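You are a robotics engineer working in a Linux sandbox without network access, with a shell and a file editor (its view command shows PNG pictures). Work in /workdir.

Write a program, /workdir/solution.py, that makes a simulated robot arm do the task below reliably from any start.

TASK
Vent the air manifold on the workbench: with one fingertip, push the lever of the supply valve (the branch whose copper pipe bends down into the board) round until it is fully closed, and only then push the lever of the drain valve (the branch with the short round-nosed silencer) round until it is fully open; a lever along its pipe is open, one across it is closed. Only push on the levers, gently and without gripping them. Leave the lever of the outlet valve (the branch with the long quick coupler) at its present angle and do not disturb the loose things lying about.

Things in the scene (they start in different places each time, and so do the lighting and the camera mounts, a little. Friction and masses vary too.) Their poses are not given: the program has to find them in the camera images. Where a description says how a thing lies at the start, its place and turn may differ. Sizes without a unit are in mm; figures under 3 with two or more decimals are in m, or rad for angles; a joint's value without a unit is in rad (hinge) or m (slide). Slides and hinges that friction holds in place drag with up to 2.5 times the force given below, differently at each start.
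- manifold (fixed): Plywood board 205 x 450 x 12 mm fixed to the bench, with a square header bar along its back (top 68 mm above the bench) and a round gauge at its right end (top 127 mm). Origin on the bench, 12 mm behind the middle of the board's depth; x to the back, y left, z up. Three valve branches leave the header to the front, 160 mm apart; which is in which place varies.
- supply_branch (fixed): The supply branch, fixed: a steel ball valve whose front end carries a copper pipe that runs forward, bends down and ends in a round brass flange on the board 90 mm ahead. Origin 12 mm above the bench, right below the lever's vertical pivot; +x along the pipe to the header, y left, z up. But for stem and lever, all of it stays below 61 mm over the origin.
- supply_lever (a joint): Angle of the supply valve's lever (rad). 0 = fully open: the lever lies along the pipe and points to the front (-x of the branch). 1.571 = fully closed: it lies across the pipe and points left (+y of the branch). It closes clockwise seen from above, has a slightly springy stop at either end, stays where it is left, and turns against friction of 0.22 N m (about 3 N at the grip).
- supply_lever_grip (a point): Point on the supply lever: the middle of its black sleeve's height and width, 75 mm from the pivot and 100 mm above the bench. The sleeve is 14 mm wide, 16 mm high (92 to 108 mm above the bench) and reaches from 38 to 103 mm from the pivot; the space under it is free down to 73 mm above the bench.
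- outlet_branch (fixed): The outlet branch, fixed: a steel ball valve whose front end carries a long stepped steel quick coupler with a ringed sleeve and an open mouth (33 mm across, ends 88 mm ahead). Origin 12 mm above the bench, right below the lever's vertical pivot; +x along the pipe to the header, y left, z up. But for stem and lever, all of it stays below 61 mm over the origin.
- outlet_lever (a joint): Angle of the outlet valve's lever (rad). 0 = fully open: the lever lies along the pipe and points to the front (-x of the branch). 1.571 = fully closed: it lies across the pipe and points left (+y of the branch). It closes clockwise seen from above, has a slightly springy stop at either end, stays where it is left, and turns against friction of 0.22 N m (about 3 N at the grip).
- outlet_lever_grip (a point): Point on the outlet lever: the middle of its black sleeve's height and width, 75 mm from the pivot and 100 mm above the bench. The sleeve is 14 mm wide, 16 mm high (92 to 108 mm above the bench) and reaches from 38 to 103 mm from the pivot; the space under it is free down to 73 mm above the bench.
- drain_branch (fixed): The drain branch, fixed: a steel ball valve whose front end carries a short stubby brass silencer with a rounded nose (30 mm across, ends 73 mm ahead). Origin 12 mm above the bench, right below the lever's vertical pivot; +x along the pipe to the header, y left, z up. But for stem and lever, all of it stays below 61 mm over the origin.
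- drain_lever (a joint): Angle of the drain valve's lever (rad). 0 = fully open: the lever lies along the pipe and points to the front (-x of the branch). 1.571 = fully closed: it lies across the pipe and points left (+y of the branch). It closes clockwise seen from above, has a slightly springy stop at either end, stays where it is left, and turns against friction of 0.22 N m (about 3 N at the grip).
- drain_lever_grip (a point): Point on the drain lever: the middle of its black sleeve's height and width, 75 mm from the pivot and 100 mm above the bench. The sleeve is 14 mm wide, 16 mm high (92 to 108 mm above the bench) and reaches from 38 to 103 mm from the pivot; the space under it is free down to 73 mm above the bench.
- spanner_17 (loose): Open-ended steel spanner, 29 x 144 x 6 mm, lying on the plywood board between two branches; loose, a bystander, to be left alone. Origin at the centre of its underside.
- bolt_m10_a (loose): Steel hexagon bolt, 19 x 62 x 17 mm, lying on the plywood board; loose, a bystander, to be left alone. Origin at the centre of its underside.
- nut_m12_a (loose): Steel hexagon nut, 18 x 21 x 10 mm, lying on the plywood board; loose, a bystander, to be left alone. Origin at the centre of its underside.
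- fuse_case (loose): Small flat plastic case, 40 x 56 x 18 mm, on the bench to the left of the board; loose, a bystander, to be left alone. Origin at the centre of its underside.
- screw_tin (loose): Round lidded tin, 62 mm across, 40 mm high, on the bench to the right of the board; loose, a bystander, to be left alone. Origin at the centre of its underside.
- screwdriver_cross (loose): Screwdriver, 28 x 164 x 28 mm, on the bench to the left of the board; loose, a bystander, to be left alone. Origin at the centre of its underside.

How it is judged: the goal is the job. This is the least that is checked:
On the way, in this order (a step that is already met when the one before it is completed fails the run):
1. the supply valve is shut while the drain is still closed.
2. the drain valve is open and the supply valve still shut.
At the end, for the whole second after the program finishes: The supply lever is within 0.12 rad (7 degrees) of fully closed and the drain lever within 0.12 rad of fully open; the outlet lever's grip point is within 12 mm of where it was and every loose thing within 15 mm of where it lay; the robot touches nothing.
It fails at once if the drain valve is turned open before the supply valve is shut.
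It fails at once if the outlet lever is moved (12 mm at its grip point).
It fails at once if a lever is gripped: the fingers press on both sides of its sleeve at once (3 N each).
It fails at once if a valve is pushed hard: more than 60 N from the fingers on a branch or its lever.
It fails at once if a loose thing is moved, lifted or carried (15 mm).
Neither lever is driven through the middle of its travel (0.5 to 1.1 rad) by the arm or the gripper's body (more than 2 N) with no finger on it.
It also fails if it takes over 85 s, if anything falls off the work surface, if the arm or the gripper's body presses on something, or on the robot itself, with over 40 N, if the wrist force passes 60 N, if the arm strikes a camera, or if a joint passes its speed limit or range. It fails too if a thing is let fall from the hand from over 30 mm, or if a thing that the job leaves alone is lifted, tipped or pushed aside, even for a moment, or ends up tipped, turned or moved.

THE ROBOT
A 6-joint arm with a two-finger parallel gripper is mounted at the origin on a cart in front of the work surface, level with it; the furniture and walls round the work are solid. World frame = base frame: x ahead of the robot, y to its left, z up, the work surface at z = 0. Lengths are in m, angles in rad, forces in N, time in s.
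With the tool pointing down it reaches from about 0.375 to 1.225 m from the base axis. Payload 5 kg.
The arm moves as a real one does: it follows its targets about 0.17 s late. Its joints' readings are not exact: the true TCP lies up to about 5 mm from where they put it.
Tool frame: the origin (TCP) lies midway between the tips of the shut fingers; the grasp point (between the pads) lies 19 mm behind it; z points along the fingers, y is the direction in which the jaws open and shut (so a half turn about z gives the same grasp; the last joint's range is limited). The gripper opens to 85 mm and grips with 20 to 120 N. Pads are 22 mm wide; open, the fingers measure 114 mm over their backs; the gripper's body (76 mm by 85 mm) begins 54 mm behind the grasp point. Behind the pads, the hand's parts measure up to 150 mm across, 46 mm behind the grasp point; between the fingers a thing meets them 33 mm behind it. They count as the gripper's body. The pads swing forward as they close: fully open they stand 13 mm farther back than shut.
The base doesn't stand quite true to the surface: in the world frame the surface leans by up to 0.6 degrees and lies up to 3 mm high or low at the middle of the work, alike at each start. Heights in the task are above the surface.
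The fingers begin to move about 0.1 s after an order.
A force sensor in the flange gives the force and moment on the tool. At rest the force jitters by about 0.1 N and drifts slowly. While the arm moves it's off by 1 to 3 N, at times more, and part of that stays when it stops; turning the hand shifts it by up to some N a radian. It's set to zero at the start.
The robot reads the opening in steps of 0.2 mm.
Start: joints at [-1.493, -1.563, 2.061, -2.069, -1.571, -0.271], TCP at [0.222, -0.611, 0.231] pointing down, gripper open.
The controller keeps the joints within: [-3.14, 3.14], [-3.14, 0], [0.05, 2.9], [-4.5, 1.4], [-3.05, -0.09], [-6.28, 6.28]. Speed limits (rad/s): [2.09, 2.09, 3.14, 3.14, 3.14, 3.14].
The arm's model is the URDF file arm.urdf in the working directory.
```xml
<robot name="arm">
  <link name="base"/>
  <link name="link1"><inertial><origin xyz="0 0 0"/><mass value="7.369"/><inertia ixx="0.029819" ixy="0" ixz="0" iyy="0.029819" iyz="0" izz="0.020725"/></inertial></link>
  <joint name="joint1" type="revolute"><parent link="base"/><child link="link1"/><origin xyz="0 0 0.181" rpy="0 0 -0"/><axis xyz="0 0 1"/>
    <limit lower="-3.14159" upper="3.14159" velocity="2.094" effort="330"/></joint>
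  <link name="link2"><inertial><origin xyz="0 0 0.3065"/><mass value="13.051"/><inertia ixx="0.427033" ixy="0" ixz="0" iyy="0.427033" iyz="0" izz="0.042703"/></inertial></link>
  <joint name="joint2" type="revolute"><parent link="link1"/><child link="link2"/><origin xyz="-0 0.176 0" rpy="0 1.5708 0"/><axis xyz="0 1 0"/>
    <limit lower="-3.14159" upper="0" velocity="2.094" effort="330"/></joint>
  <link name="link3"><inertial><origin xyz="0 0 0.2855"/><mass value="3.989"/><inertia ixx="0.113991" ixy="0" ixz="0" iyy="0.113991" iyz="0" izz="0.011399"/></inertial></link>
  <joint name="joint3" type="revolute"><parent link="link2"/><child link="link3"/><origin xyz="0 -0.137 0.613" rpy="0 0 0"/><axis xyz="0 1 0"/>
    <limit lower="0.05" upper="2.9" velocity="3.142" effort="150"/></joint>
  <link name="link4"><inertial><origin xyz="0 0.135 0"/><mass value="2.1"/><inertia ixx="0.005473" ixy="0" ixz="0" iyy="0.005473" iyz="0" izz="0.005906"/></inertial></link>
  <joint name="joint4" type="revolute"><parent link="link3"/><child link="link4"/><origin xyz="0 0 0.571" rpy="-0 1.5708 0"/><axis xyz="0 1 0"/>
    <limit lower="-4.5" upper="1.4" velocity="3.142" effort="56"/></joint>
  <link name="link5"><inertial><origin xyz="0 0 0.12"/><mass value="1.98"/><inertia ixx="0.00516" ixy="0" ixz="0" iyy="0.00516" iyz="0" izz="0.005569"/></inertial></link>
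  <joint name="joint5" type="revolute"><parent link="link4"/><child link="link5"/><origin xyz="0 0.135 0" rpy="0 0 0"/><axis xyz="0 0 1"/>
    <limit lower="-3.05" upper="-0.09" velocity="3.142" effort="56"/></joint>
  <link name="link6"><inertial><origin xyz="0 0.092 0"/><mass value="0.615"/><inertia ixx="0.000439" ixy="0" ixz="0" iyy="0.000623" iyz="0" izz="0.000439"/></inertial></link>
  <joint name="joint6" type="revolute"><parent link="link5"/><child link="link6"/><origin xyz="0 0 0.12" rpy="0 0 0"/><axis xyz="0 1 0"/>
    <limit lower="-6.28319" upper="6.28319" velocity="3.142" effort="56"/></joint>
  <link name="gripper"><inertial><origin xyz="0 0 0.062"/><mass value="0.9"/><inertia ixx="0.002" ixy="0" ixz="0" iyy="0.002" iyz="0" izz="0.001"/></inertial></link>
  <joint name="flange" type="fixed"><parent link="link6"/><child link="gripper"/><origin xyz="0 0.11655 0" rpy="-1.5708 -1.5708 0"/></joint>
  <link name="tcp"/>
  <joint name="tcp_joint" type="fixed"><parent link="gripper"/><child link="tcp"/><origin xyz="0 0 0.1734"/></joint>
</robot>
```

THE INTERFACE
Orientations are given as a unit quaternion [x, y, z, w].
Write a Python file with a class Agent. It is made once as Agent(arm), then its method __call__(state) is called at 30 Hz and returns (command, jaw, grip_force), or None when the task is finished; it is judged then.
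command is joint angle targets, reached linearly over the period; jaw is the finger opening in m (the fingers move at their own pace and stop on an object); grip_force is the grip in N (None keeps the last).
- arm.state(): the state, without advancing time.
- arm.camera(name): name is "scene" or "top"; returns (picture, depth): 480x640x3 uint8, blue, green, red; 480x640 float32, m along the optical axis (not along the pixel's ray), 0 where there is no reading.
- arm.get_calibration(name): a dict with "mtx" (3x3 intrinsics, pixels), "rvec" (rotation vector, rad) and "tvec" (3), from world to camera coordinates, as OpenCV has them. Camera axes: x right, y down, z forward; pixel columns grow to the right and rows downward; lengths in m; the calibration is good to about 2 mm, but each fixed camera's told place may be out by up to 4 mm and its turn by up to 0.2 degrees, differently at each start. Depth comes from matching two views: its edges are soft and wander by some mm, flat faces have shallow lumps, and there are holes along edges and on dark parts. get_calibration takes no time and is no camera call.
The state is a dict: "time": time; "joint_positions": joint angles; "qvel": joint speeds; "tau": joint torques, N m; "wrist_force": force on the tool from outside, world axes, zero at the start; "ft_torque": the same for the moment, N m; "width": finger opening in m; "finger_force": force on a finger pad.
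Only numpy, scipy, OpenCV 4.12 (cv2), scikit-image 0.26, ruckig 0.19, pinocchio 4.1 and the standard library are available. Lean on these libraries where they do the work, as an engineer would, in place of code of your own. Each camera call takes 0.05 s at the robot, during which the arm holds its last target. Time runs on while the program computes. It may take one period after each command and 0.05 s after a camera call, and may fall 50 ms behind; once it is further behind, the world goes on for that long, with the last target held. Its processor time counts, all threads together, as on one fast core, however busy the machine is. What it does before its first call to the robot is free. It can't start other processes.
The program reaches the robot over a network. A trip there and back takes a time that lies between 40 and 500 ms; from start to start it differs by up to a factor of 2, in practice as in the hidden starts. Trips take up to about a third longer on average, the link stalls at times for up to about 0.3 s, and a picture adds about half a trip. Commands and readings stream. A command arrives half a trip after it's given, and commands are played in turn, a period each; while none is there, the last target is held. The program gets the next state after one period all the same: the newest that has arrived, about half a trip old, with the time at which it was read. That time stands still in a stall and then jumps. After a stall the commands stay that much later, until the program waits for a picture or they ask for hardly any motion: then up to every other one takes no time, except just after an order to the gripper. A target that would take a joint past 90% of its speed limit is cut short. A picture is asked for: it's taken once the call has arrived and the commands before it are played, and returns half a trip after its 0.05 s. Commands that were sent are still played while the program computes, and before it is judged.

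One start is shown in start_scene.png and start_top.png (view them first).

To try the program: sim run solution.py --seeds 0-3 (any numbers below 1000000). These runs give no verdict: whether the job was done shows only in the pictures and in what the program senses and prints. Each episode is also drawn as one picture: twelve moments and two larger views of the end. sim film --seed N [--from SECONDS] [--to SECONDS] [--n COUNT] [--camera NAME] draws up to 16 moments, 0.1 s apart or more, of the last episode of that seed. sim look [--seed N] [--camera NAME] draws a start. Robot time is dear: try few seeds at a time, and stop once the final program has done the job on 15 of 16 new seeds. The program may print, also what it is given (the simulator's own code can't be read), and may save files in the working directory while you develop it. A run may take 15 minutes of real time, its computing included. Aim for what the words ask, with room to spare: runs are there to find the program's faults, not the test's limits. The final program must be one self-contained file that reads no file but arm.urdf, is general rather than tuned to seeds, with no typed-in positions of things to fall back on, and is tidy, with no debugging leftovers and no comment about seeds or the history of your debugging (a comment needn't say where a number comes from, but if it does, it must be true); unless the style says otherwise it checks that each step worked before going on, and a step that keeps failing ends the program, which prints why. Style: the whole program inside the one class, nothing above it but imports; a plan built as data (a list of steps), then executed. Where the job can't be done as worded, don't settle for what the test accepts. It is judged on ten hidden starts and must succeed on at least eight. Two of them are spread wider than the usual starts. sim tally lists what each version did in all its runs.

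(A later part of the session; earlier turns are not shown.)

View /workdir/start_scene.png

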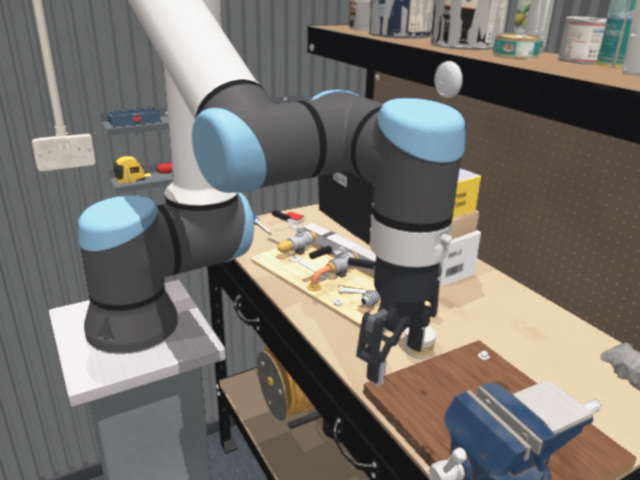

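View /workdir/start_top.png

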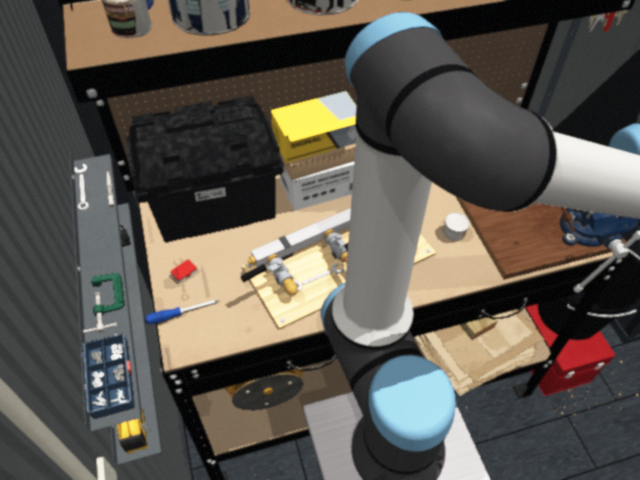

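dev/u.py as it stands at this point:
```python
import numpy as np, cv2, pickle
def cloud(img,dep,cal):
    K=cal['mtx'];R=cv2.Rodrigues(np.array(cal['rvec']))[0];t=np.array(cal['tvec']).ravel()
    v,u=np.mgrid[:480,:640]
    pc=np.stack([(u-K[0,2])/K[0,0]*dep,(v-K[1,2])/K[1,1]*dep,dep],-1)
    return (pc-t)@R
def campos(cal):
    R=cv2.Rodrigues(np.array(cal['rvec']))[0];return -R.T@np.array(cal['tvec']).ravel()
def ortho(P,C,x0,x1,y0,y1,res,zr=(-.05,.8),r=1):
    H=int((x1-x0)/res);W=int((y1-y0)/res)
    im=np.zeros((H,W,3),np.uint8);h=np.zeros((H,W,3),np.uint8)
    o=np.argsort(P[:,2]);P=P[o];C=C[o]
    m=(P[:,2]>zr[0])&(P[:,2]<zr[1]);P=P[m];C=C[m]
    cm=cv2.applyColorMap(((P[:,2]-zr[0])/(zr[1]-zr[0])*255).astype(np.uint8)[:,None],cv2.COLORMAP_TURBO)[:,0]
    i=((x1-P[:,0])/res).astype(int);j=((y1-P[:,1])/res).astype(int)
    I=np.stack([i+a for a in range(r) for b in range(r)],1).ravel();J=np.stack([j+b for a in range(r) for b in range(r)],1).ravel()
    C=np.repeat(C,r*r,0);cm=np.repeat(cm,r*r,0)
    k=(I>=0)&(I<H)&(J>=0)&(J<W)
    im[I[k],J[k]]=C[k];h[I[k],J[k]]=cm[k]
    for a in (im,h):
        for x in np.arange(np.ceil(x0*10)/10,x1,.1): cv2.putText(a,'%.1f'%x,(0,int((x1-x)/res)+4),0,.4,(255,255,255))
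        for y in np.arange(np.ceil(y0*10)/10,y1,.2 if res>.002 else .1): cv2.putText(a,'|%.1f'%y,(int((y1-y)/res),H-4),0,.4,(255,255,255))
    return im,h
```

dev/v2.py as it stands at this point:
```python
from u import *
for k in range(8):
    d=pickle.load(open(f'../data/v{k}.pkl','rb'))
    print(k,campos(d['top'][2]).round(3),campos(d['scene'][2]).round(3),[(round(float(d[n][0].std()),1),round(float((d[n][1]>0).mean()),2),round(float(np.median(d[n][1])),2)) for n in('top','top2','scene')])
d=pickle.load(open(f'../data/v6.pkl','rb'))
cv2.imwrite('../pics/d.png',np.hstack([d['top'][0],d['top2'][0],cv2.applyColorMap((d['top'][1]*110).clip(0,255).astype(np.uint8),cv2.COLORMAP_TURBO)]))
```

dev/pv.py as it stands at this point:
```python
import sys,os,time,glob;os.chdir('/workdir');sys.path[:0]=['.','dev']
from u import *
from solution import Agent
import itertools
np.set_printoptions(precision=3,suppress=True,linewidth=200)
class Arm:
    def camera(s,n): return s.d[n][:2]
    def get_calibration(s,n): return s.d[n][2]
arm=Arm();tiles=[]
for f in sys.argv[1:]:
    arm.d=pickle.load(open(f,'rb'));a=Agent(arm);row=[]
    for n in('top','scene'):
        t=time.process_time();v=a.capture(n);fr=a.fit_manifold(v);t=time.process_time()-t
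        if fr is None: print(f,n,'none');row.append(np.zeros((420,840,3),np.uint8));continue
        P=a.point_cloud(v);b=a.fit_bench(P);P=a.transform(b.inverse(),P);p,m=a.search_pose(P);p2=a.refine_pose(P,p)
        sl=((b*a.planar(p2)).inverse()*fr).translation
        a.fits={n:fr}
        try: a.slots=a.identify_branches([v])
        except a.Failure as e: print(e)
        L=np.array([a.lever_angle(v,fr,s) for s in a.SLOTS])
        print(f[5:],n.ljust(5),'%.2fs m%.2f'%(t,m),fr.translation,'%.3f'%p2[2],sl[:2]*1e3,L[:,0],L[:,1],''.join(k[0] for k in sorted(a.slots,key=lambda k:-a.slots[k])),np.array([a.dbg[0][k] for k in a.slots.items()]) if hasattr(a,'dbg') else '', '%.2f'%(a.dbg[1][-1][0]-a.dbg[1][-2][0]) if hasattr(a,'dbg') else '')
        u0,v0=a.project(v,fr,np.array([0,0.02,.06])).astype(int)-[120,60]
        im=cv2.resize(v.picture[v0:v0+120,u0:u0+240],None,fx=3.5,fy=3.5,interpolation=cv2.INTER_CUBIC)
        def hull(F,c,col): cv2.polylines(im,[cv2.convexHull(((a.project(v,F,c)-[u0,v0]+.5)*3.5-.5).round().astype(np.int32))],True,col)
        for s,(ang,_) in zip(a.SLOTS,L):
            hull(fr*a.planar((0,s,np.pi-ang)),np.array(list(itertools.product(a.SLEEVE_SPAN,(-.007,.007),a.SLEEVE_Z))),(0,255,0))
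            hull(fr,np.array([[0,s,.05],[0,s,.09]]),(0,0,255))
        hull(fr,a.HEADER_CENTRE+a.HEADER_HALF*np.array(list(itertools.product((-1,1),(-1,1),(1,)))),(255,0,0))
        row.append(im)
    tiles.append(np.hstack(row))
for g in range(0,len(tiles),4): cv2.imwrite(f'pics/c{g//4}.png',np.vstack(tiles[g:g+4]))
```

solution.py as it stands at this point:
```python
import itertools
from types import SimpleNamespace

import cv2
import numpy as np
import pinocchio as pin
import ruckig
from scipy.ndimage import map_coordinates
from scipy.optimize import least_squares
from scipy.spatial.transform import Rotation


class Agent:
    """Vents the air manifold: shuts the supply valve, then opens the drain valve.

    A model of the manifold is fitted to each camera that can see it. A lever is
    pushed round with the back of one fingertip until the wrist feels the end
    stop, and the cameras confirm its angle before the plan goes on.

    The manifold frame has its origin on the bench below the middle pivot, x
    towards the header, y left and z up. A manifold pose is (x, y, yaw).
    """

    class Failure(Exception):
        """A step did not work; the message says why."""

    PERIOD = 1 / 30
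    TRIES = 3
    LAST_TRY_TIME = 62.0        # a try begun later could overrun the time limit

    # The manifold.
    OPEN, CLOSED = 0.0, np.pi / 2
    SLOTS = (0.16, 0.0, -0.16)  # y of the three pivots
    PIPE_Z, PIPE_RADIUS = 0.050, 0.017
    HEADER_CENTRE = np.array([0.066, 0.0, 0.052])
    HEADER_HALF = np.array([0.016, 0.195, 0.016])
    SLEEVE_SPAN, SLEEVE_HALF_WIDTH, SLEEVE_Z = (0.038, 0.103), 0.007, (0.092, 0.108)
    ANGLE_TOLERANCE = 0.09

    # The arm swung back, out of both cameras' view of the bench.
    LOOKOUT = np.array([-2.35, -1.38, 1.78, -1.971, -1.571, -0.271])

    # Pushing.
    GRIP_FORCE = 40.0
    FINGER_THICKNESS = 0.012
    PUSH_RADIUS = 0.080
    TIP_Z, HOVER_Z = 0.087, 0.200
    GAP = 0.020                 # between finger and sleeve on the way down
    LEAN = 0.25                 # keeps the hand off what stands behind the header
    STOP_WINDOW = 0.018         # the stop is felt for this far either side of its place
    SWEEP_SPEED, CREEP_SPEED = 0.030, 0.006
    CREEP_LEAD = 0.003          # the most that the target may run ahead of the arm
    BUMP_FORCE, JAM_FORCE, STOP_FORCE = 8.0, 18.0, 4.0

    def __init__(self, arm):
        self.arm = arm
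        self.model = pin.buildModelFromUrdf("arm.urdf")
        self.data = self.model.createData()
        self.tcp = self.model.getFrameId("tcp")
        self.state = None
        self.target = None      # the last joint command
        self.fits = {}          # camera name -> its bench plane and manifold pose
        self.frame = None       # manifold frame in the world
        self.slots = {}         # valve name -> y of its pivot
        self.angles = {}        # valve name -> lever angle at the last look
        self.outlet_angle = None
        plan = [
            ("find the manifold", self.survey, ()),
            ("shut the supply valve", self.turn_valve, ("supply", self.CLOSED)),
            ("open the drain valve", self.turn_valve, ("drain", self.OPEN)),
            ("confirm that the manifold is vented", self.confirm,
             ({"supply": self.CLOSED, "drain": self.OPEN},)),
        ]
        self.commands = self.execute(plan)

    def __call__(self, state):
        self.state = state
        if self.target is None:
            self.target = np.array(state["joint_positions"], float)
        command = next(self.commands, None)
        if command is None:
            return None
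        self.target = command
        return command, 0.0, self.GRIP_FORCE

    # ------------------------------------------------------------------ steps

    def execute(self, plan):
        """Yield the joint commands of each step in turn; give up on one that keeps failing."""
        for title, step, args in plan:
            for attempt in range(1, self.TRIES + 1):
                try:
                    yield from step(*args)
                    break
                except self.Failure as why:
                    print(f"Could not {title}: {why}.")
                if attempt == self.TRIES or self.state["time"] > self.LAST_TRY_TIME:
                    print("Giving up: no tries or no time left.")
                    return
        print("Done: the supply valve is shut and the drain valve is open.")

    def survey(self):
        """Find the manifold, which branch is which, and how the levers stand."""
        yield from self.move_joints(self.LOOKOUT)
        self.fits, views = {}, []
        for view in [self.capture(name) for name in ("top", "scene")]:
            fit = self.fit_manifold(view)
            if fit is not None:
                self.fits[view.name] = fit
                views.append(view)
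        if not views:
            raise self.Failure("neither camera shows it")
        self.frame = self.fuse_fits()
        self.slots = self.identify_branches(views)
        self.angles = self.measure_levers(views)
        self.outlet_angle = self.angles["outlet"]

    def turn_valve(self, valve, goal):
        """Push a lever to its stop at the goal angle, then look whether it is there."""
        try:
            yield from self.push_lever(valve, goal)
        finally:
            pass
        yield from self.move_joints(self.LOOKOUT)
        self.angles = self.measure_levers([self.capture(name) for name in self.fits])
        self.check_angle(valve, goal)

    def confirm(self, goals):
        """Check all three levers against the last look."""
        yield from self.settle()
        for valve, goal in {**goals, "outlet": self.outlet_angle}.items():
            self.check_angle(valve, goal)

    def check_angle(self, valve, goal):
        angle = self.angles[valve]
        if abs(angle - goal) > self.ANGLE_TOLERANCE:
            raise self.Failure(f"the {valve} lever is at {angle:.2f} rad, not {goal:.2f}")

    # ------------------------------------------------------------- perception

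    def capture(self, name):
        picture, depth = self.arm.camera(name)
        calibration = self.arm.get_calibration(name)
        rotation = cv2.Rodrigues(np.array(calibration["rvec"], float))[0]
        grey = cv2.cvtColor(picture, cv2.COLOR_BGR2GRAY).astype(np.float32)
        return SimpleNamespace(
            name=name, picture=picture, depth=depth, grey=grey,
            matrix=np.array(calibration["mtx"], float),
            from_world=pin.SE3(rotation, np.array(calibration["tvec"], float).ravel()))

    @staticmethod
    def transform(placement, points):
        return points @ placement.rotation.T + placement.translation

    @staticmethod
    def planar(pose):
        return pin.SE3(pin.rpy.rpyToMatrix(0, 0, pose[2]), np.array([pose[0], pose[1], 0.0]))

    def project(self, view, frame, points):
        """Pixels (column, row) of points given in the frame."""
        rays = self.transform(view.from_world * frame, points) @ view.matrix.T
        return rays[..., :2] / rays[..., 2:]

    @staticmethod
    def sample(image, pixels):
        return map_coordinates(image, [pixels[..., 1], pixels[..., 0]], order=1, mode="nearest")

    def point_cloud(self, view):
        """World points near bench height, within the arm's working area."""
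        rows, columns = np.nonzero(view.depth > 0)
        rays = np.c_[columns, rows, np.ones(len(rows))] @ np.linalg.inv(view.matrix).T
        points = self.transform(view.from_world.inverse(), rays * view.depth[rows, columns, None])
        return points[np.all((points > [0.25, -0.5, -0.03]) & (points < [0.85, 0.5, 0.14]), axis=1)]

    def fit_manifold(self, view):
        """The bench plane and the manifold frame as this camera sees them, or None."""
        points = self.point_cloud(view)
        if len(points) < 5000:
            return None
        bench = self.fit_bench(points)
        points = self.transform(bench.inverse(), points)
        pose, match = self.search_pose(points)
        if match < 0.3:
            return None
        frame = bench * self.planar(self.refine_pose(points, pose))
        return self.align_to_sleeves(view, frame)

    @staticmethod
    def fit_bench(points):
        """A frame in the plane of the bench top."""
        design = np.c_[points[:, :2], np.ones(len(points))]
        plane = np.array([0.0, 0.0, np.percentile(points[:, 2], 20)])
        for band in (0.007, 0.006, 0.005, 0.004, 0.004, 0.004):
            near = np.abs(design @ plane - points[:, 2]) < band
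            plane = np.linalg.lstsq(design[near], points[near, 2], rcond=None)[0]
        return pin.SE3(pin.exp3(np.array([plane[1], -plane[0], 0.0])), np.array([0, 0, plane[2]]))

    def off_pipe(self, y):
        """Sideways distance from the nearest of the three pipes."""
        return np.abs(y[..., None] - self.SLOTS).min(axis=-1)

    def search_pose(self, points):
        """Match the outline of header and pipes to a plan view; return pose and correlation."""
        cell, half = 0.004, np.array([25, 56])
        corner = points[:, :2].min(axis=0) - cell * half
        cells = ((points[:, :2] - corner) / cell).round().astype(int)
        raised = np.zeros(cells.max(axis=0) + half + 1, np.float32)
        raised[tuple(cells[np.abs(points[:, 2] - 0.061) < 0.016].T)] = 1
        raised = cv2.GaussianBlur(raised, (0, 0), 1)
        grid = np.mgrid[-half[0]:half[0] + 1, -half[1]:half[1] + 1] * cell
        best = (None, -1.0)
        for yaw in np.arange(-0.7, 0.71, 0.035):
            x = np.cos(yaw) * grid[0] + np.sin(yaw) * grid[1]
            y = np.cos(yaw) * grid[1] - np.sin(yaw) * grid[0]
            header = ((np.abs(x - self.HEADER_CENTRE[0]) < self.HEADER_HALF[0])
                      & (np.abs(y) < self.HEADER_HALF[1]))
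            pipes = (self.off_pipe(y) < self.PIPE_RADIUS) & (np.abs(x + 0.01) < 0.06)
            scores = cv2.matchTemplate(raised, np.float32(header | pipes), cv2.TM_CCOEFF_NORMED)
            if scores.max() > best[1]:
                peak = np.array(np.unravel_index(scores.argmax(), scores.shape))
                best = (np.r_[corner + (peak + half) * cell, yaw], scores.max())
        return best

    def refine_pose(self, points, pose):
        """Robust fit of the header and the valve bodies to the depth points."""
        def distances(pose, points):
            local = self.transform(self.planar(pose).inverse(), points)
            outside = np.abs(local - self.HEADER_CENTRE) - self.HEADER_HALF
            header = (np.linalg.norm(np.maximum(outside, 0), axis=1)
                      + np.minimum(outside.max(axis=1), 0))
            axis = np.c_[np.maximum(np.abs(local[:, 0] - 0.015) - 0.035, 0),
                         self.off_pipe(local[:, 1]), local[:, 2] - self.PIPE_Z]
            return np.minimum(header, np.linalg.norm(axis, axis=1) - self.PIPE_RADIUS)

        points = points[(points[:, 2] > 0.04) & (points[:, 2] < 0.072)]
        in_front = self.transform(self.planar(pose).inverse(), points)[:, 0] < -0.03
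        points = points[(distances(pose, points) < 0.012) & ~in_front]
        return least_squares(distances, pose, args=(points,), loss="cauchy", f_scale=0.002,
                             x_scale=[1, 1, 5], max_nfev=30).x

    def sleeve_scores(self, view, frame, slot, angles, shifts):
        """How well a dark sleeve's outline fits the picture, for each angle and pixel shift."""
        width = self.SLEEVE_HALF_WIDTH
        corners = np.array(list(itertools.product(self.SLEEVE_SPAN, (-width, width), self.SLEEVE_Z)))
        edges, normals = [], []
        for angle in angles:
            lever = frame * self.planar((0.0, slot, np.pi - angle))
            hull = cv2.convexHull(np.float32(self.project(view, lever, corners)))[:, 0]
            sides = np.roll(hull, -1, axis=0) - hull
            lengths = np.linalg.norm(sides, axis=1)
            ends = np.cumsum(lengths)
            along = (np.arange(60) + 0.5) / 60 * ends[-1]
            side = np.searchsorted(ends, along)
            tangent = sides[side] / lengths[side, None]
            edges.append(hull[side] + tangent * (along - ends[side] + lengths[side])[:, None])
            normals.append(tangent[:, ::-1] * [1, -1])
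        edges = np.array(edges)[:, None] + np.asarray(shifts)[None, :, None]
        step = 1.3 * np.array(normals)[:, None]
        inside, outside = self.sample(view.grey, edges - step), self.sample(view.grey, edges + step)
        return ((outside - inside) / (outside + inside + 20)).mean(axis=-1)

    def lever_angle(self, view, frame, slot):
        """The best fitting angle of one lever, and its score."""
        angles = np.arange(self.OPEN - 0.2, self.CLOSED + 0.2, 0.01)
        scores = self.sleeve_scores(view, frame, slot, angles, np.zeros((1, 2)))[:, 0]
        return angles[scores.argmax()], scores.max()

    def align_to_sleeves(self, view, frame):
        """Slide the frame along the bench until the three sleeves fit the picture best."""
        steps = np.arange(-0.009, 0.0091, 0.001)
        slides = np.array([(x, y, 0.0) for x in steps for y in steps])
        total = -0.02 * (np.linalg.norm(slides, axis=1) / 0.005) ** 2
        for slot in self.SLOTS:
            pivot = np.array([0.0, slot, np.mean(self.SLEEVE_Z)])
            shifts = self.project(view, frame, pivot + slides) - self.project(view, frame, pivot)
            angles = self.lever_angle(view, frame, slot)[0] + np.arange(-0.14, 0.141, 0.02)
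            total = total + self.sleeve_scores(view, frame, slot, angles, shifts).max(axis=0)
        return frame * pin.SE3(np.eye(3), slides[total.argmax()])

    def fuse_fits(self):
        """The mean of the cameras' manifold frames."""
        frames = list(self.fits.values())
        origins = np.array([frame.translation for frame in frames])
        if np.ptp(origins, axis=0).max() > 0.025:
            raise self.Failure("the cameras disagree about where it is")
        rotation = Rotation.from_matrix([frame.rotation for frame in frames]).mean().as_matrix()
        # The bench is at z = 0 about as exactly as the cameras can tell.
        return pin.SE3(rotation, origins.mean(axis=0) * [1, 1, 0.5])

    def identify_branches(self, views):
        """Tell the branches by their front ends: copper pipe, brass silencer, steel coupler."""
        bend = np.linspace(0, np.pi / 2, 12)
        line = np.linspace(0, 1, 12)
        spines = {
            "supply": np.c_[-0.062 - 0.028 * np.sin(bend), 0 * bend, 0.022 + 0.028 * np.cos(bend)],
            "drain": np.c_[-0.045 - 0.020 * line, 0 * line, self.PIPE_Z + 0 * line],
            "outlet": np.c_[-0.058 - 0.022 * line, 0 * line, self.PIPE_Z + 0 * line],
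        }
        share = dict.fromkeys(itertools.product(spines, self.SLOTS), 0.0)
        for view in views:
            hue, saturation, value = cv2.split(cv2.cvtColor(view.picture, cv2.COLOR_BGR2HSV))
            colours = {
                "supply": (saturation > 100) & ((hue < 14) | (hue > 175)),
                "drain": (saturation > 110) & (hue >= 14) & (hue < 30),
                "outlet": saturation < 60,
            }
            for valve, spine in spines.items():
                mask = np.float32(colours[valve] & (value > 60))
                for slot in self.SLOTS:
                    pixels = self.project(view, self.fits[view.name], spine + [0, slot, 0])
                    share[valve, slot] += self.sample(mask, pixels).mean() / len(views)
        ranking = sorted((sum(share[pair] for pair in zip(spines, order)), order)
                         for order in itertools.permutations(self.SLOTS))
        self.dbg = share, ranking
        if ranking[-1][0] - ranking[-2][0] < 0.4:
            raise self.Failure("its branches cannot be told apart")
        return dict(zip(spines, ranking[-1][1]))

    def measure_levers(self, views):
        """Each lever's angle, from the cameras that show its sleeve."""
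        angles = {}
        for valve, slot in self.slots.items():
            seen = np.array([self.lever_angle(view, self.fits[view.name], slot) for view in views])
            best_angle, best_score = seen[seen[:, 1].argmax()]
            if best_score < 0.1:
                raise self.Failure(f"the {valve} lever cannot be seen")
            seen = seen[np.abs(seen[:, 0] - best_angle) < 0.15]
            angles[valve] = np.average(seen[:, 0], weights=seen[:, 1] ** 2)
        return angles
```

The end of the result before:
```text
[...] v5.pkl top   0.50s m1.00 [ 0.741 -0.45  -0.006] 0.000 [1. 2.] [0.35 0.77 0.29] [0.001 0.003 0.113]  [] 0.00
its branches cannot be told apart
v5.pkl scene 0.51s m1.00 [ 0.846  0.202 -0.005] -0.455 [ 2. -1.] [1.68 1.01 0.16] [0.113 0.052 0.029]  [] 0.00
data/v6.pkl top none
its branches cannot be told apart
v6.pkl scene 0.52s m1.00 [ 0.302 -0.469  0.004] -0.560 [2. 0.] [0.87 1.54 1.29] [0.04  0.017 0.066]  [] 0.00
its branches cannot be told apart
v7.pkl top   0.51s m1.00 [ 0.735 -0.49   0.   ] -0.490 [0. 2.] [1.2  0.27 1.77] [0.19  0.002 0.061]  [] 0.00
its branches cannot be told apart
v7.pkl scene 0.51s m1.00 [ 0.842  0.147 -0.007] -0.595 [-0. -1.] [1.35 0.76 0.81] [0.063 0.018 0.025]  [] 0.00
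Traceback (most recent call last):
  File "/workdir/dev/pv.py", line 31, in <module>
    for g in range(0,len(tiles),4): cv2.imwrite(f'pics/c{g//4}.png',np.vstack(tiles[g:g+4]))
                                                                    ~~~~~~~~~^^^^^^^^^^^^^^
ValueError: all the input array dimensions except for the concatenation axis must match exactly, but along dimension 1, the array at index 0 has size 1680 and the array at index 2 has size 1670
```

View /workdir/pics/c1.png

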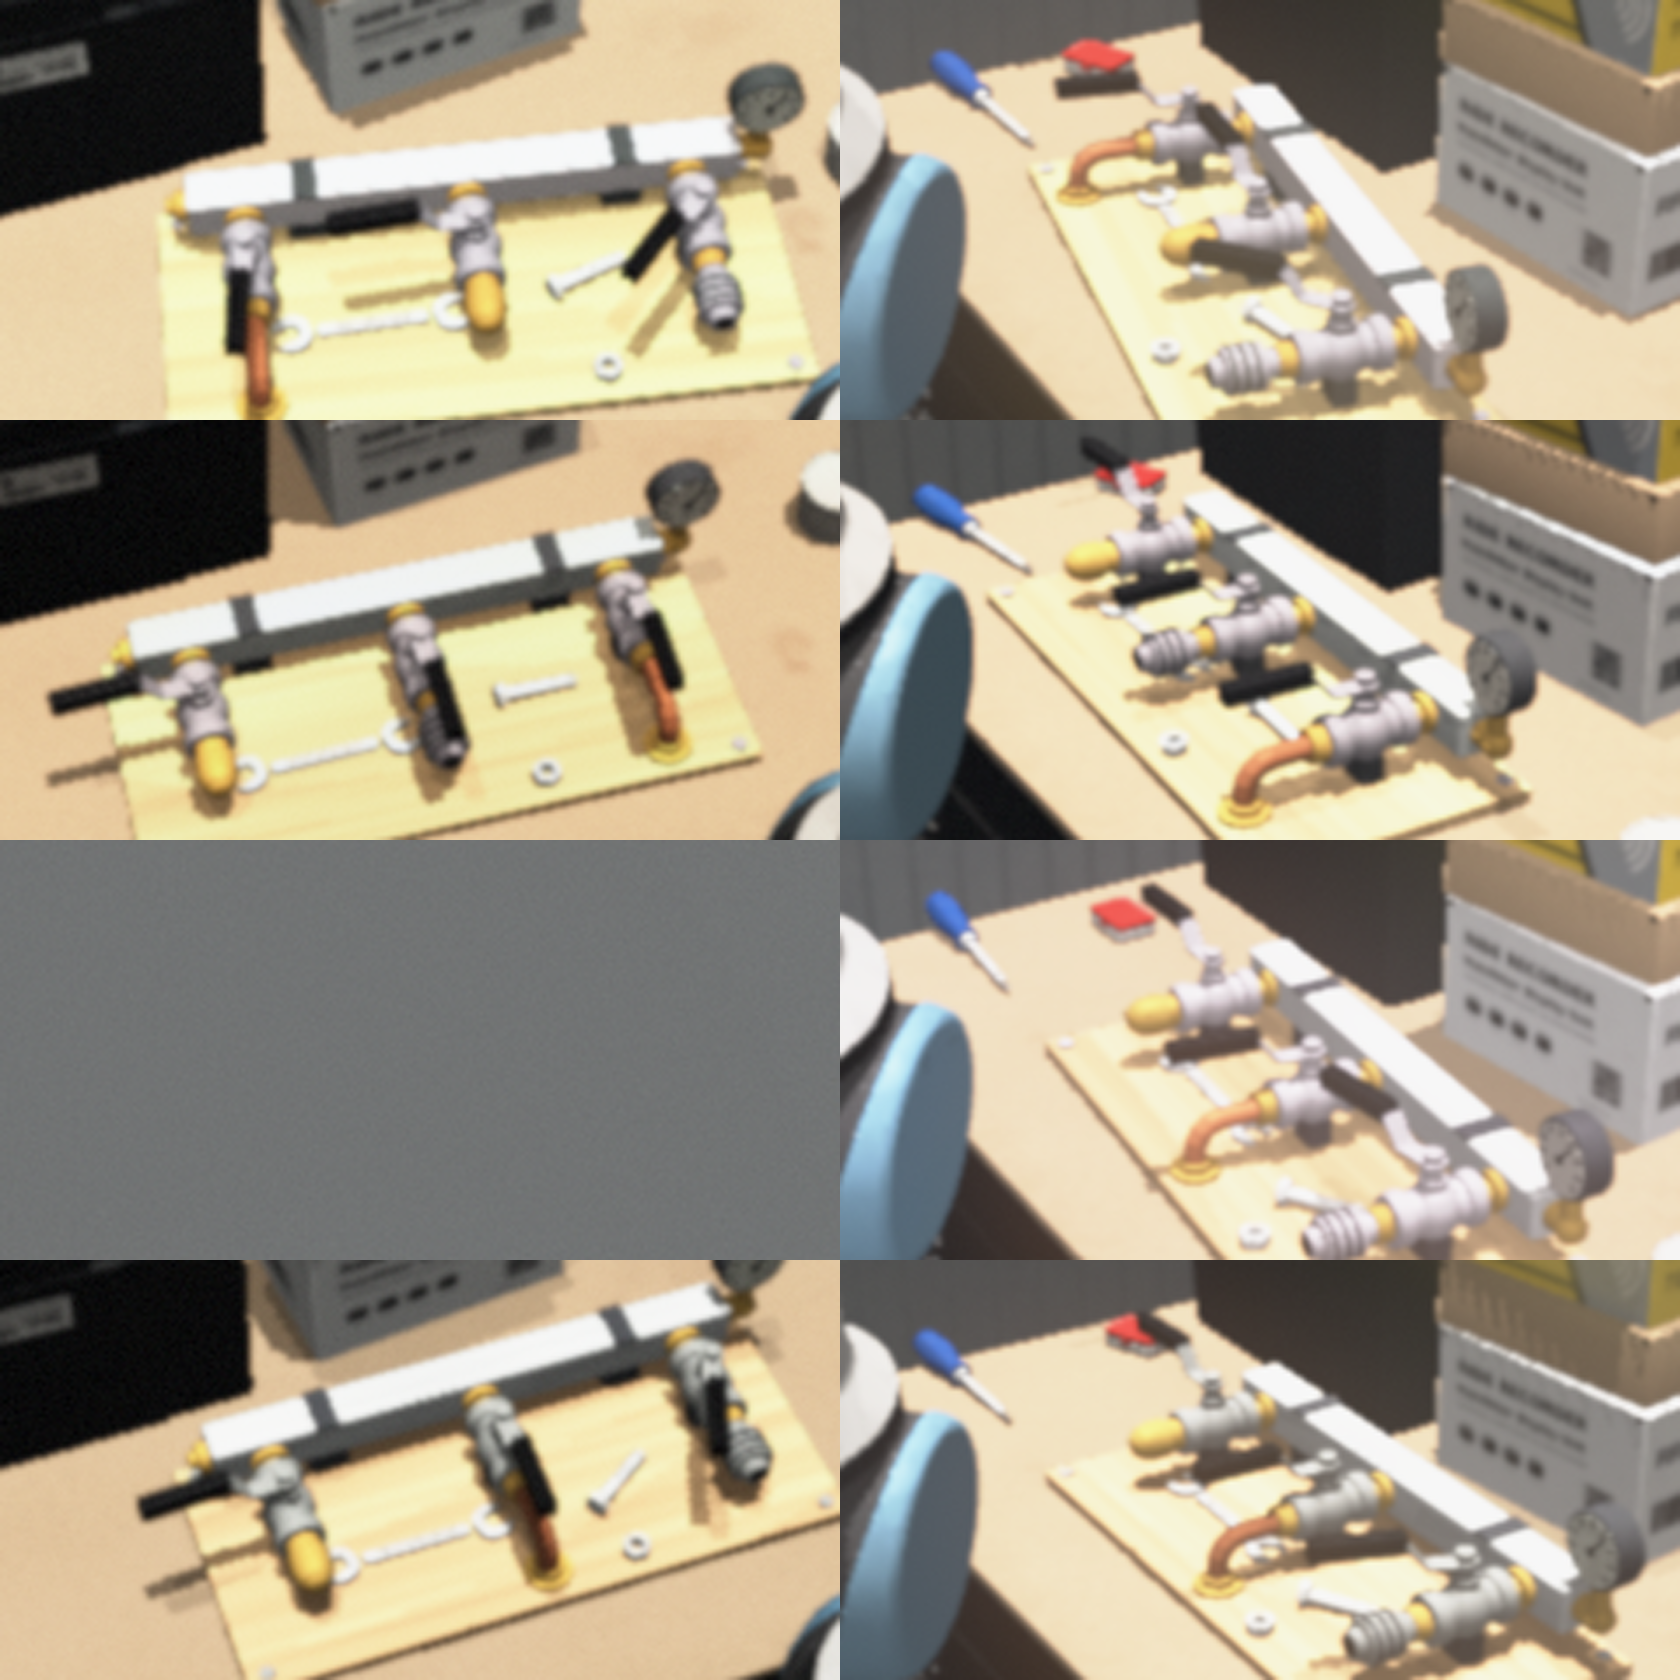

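```bash
cd /workdir; python - <<'E'
s=open('solution.py').read()
s=s.replace('''            scores = cv2.matchTemplate(raised, np.float32(header | pipes), cv2.TM_CCOEFF_NORMED)
''','''            outline = np.float32(header | pipes)
            scores = cv2.matchTemplate(raised, outline, cv2.TM_CCOEFF) / (outline.var() * outline.size)
''')
open('solution.py','w').write(s)
E
python dev/pv.py data/v?.pkl
```

View /workdir/pics/c1.png

```text
v0.pkl top   0.53s m0.63 [ 0.53   0.019 -0.003] -0.080 [-1.  1.] [0.52 0.03 1.55] [0.297 0.422 0.43 ] osd [0.885 1.    1.   ] 1.88
v0.pkl scene 0.51s m0.52 [0.525 0.015 0.003] -0.070 [-1. -2.] [0.61 0.06 1.56] [0.202 0.203 0.206] osd [0.944 1.    1.   ] 1.76
v1.pkl top   0.54s m0.67 [ 0.497 -0.022 -0.006] -0.054 [2. 1.] [0.49 1.52 0.04] [0.321 0.345 0.311] ods [1. 1. 1.] 2.00
v1.pkl scene 0.51s m0.56 [ 0.498 -0.03   0.   ] -0.054 [ 1. -2.] [0.51 1.53 0.11] [0.319 0.26  0.234] ods [1. 1. 1.] 2.00
v2.pkl top   0.51s m0.65 [ 0.502 -0.031 -0.001] -0.123 [2. 0.] [1.56 0.1  0.77] [0.352 0.364 0.318] dso [0.82 1.   1.  ] 1.82
v2.pkl scene 0.49s m0.58 [ 0.495 -0.025 -0.001] -0.111 [ 0. -0.] [1.59 0.07 0.84] [0.236 0.252 0.222] dso [1. 1. 1.] 1.80
v3.pkl top   0.50s m0.65 [ 0.487 -0.069 -0.001] -0.063 [ 3. -0.] [1.53 1.3  0.13] [0.349 0.329 0.336] dos [0.875 1.    1.   ] 1.87
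v3.pkl scene 0.51s m0.56 [ 0.482 -0.066 -0.004] -0.040 [-1. -1.] [1.62 1.33 0.21] [0.252 0.252 0.238] dos [0.989 1.    1.   ] 1.95
v4.pkl top   0.50s m0.67 [ 0.494 -0.015 -0.009] -0.206 [3. 1.] [0.08 1.54 0.68] [0.415 0.398 0.33 ] sdo [1. 1. 1.] 2.00
v4.pkl scene 0.50s m0.56 [ 0.49  -0.015 -0.001] -0.198 [ 0. -2.] [0.18 1.5  0.74] [0.236 0.178 0.192] sdo [0.941 0.87  1.   ] 1.61
v5.pkl top   0.49s m0.60 [ 0.504  0.02  -0.006] -0.061 [ 1. -1.] [1.53 0.03 0.07] [0.366 0.399 0.328] dos [1.    1.    0.592] 1.59
v5.pkl scene 0.53s m0.57 [ 0.501  0.023 -0.001] -0.047 [-2.  2.] [ 1.56 -0.07  0.12] [0.155 0.222 0.282] dos [0.919 1.    1.   ] 1.63
data/v6.pkl top none
v6.pkl scene 0.52s m0.57 [ 0.507 -0.059  0.   ] -0.087 [ 1. -2.] [1.52 0.21 1.36] [0.218 0.193 0.166] dso [0.912 1.    1.   ] 1.70
v7.pkl top   0.51s m0.62 [ 0.528 -0.053 -0.001] -0.007 [-1. -0.] [1.59 0.12 0.41] [0.379 0.379 0.378] dso [0.847 1.    1.   ] 1.85
v7.pkl scene 0.53s m0.57 [ 0.524 -0.055 -0.003] -0.015 [ 0. -1.] [1.52 0.12 0.44] [0.188 0.186 0.195] dso [0.945 1.    1.   ] 1.76
```

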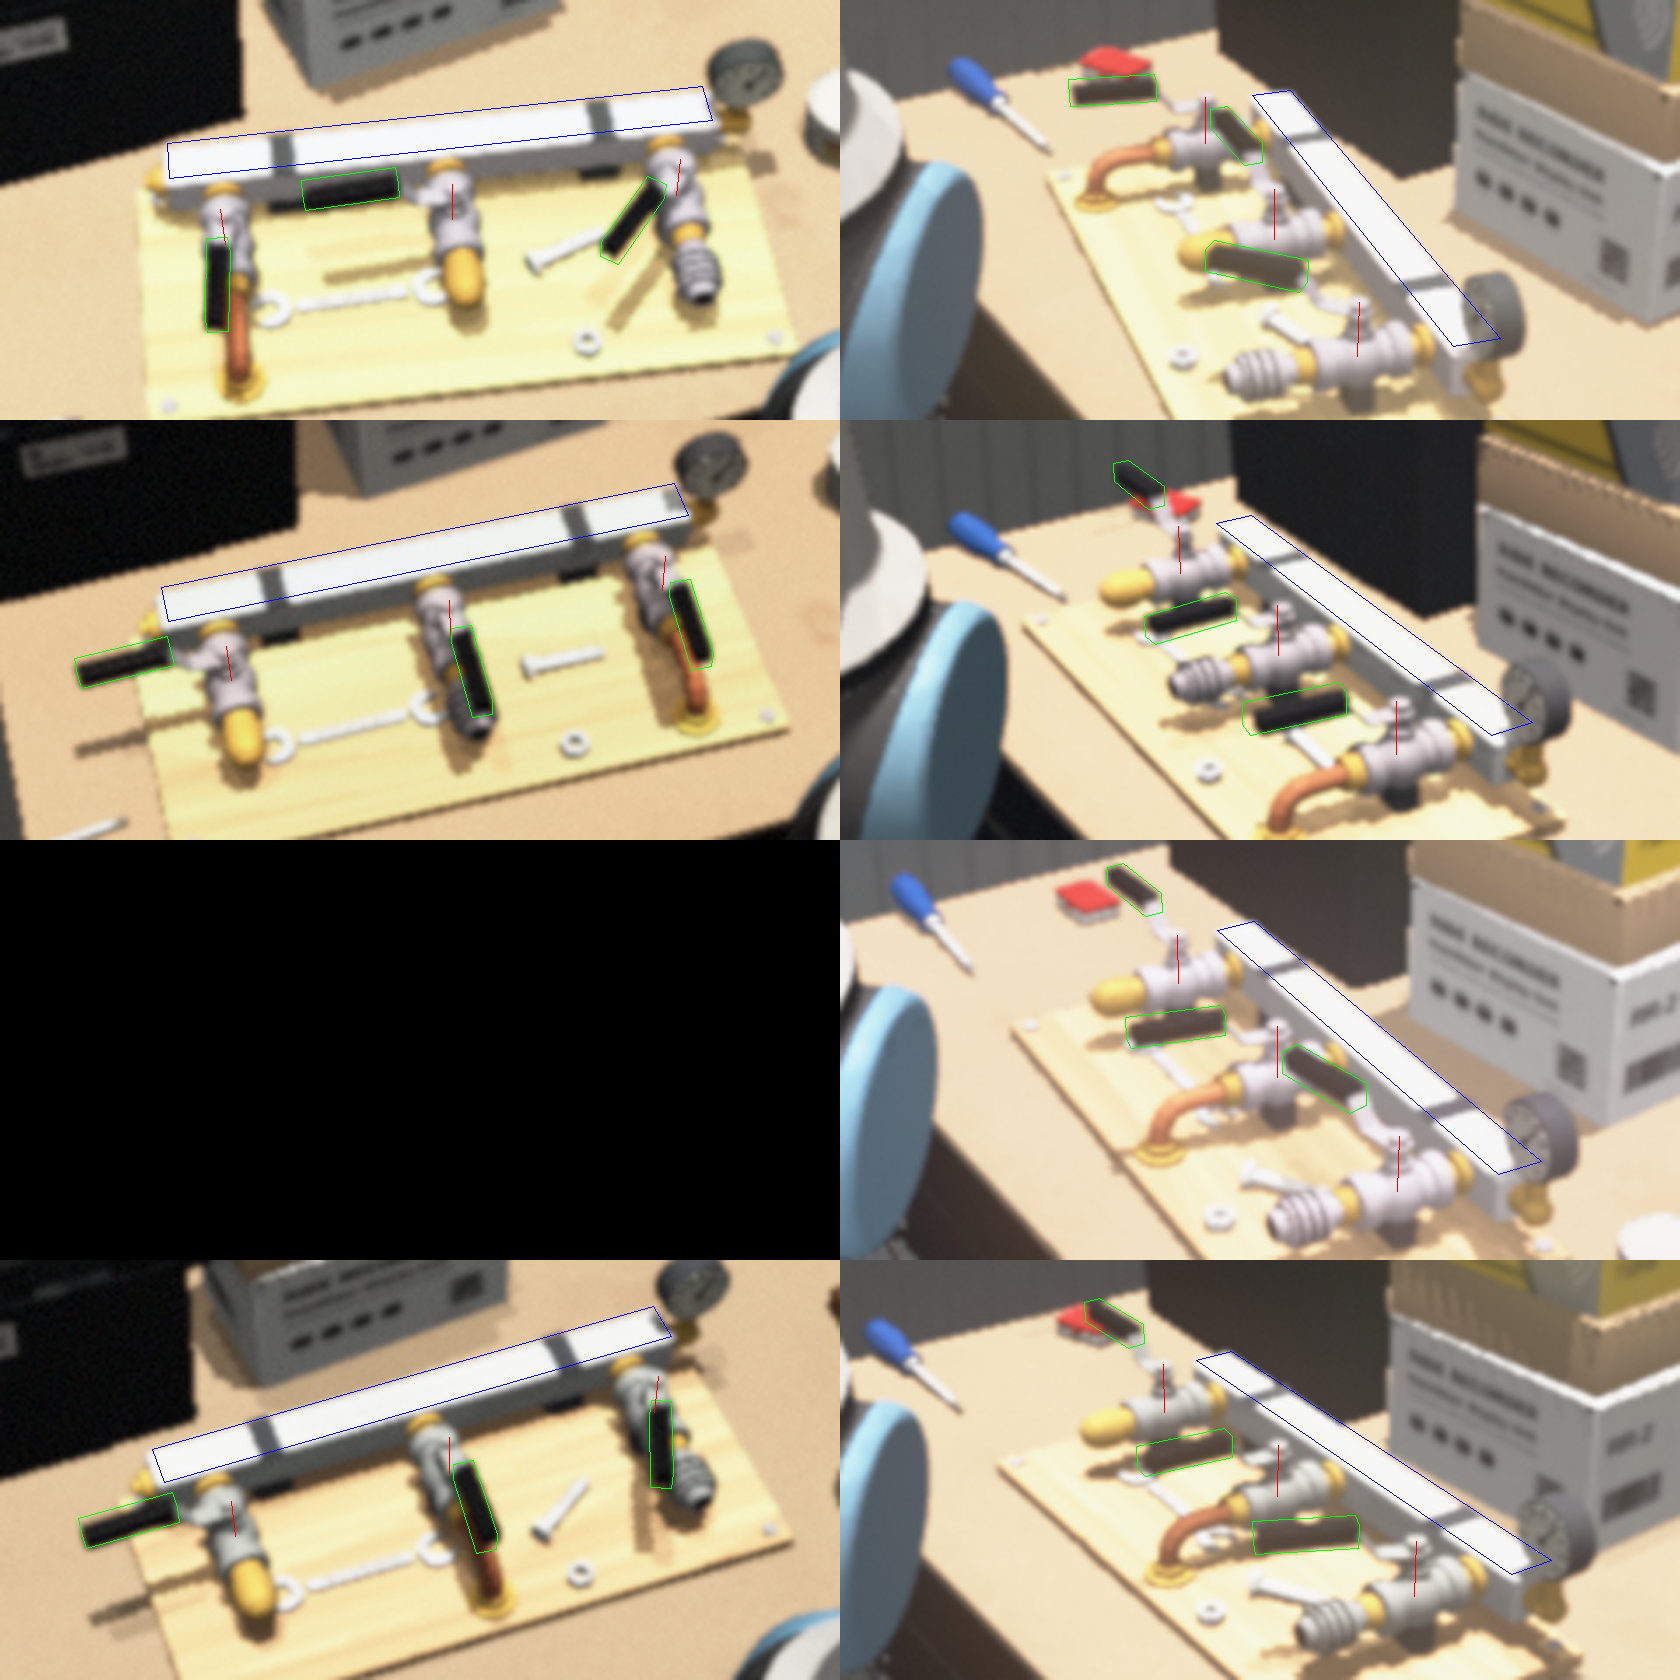

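```bash
cd /workdir; python - <<'E'
s=open('solution.py').read()
s=s.replace('''        width = self.SLEEVE_HALF_WIDTH
        corners = np.array(list(itertools.product(self.SLEEVE_SPAN, (-width, width), self.SLEEVE_Z)))
''','''        around = np.linspace(0, 2 * np.pi, 12, endpoint=False)
        section = self.SLEEVE_HALF * np.c_[np.cos(around), np.sin(around)] + [0, self.SLEEVE_Z]
        corners = np.array([(x, y, z) for x in self.SLEEVE_SPAN for y, z in section])
''')
s=s.replace("SLEEVE_SPAN, SLEEVE_HALF_WIDTH, SLEEVE_Z = (0.038, 0.103), 0.007, (0.092, 0.108)","SLEEVE_SPAN, SLEEVE_Z = (0.038, 0.103), 0.100\n    SLEEVE_HALF = np.array([0.007, 0.008])      # half width, half height\n    STEP=1.3;NORM=20")
s=s.replace("np.mean(self.SLEEVE_Z)","self.SLEEVE_Z").replace("1.3 * np","self.STEP * np").replace("(outside + inside + 20))","(outside + inside + self.NORM)*(200+self.NORM)/220)")
open('solution.py','w').write(s)
E
sed -i 's/a.SLEEVE_Z)))/(.094,.106))))/' dev/pv.py
cat > dev/tune.py <<'E'
import sys,os,time,glob;os.chdir('/workdir');sys.path[:0]=['.','dev']
from u import *
from solution import Agent
import itertools
np.set_printoptions(precision=3,suppress=True,linewidth=200)
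class Arm:
    def camera(s,n): return s.d[n][:2]
    def get_calibration(s,n): return s.d[n][2]
arm=Arm();a=Agent(arm);V=[]
for k in (0,1,2,3,4,5,7):
    arm.d=pickle.load(open(f'data/v{k}.pkl','rb'));r=[]
    for n in('top','scene'):
        v=a.capture(n);P=a.point_cloud(v);b=a.fit_bench(P);P=a.transform(b.inverse(),P);p,m=a.search_pose(P);p2=a.refine_pose(P,p)
        r.append((v,b*a.planar(p2)))
    V.append(r)
for sc,step,norm in itertools.product((.85,1,1.12),(1.3,2),(20,1000)):
    a.SLEEVE_HALF=np.array([.007,.008])*sc;a.STEP=step;a.NORM=norm;A=[];S=[];Q=[]
    for r in V:
        F=[a.align_to_sleeves(v,f) for v,f in r]
        S.append([(f.inverse()*g).translation[:2]*1e3 for (v,f),g in zip(r,F)])
        A.append([[a.lever_angle(v,g,s) for s in a.SLOTS] for (v,f),g in zip(r,F)])
    A=np.array(A);d=A[:,1,:,0]-A[:,0,:,0];op=A[:,0,:,0]<.9
    print(sc,step,norm,'open %.3f %.3f closed %.3f %.3f max %.2f'%(d[op].mean(),d[op].std(),d[~op].mean(),d[~op].std(),abs(d).max()),np.mean(S,0).ravel(),np.std(S,0).ravel(),A[...,1].mean((0,2)),A[...,1].min())
E
python dev/tune.py
```

```text
0.85 1.3 20 open -0.028 0.014 closed 0.034 0.039 max 0.12 [1.143 0.571 0.286 1.571] [1.245 0.495 0.881 1.05 ] [0.492 0.308] 0.1813165843486786
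0.85 1.3 1000 open -0.039 0.013 closed 0.041 0.040 max 0.12 [0.857 1.    0.714 2.143] [0.833 0.756 1.385 0.833] [0.46  0.337] 0.12572059035301208
0.85 2 20 open -0.043 0.013 closed 0.036 0.036 max 0.12 [1.    0.714 0.286 1.857] [0.756 0.7   0.7   0.833] [0.583 0.384] 0.23640647530555725
0.85 2 1000 open -0.051 0.015 closed 0.038 0.033 max 0.10 [0.571 0.857 0.429 2.714] [0.495 0.639 0.904 0.7  ] [0.583 0.436] 0.17979305982589722
1 1.3 20 open -0.005 0.017 closed 0.025 0.033 max 0.09 [1.    0.714 0.286 0.714] [0.926 0.7   0.452 1.03 ] [0.478 0.307] 0.18141523003578186
1 1.3 1000 open -0.009 0.013 closed 0.029 0.037 max 0.10 [0.571 1.    0.286 0.714] [0.904 0.535 0.7   1.03 ] [0.479 0.352] 0.1312020868062973
1 2 20 open -0.032 0.016 closed 0.034 0.035 max 0.11 [1.    0.571 0.286 1.714] [0.756 0.495 0.7   0.881] [0.579 0.377] 0.22612683475017548
1 2 1000 open -0.041 0.015 closed 0.035 0.034 max 0.11 [0.857 0.571 0.429 2.286] [0.833 0.495 0.728 0.452] [0.598 0.438] 0.17266039550304413
1.12 1.3 20 open 0.006 0.019 closed 0.023 0.040 max 0.11 [0.714 0.429 0.143 0.143] [0.7   0.495 0.639 1.125] [0.44  0.287] 0.16535523533821106
1.12 1.3 1000 open -0.003 0.017 closed 0.025 0.045 max 0.11 [0.429 0.714 0.286 0.286] [1.178 0.452 1.03  0.881] [0.467 0.341] 0.11277005821466446
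1.12 2 20 open -0.015 0.016 closed 0.028 0.048 max 0.13 [0.857 0.857 0.286 0.857] [1.552 0.833 1.161 0.833] [0.559 0.359] 0.20734825730323792
1.12 2 1000 open -0.025 0.015 closed 0.028 0.044 max 0.12 [0.714 0.714 0.429 1.429] [1.03  0.7   1.178 0.728] [0.591 0.424] 0.16056975722312927
```

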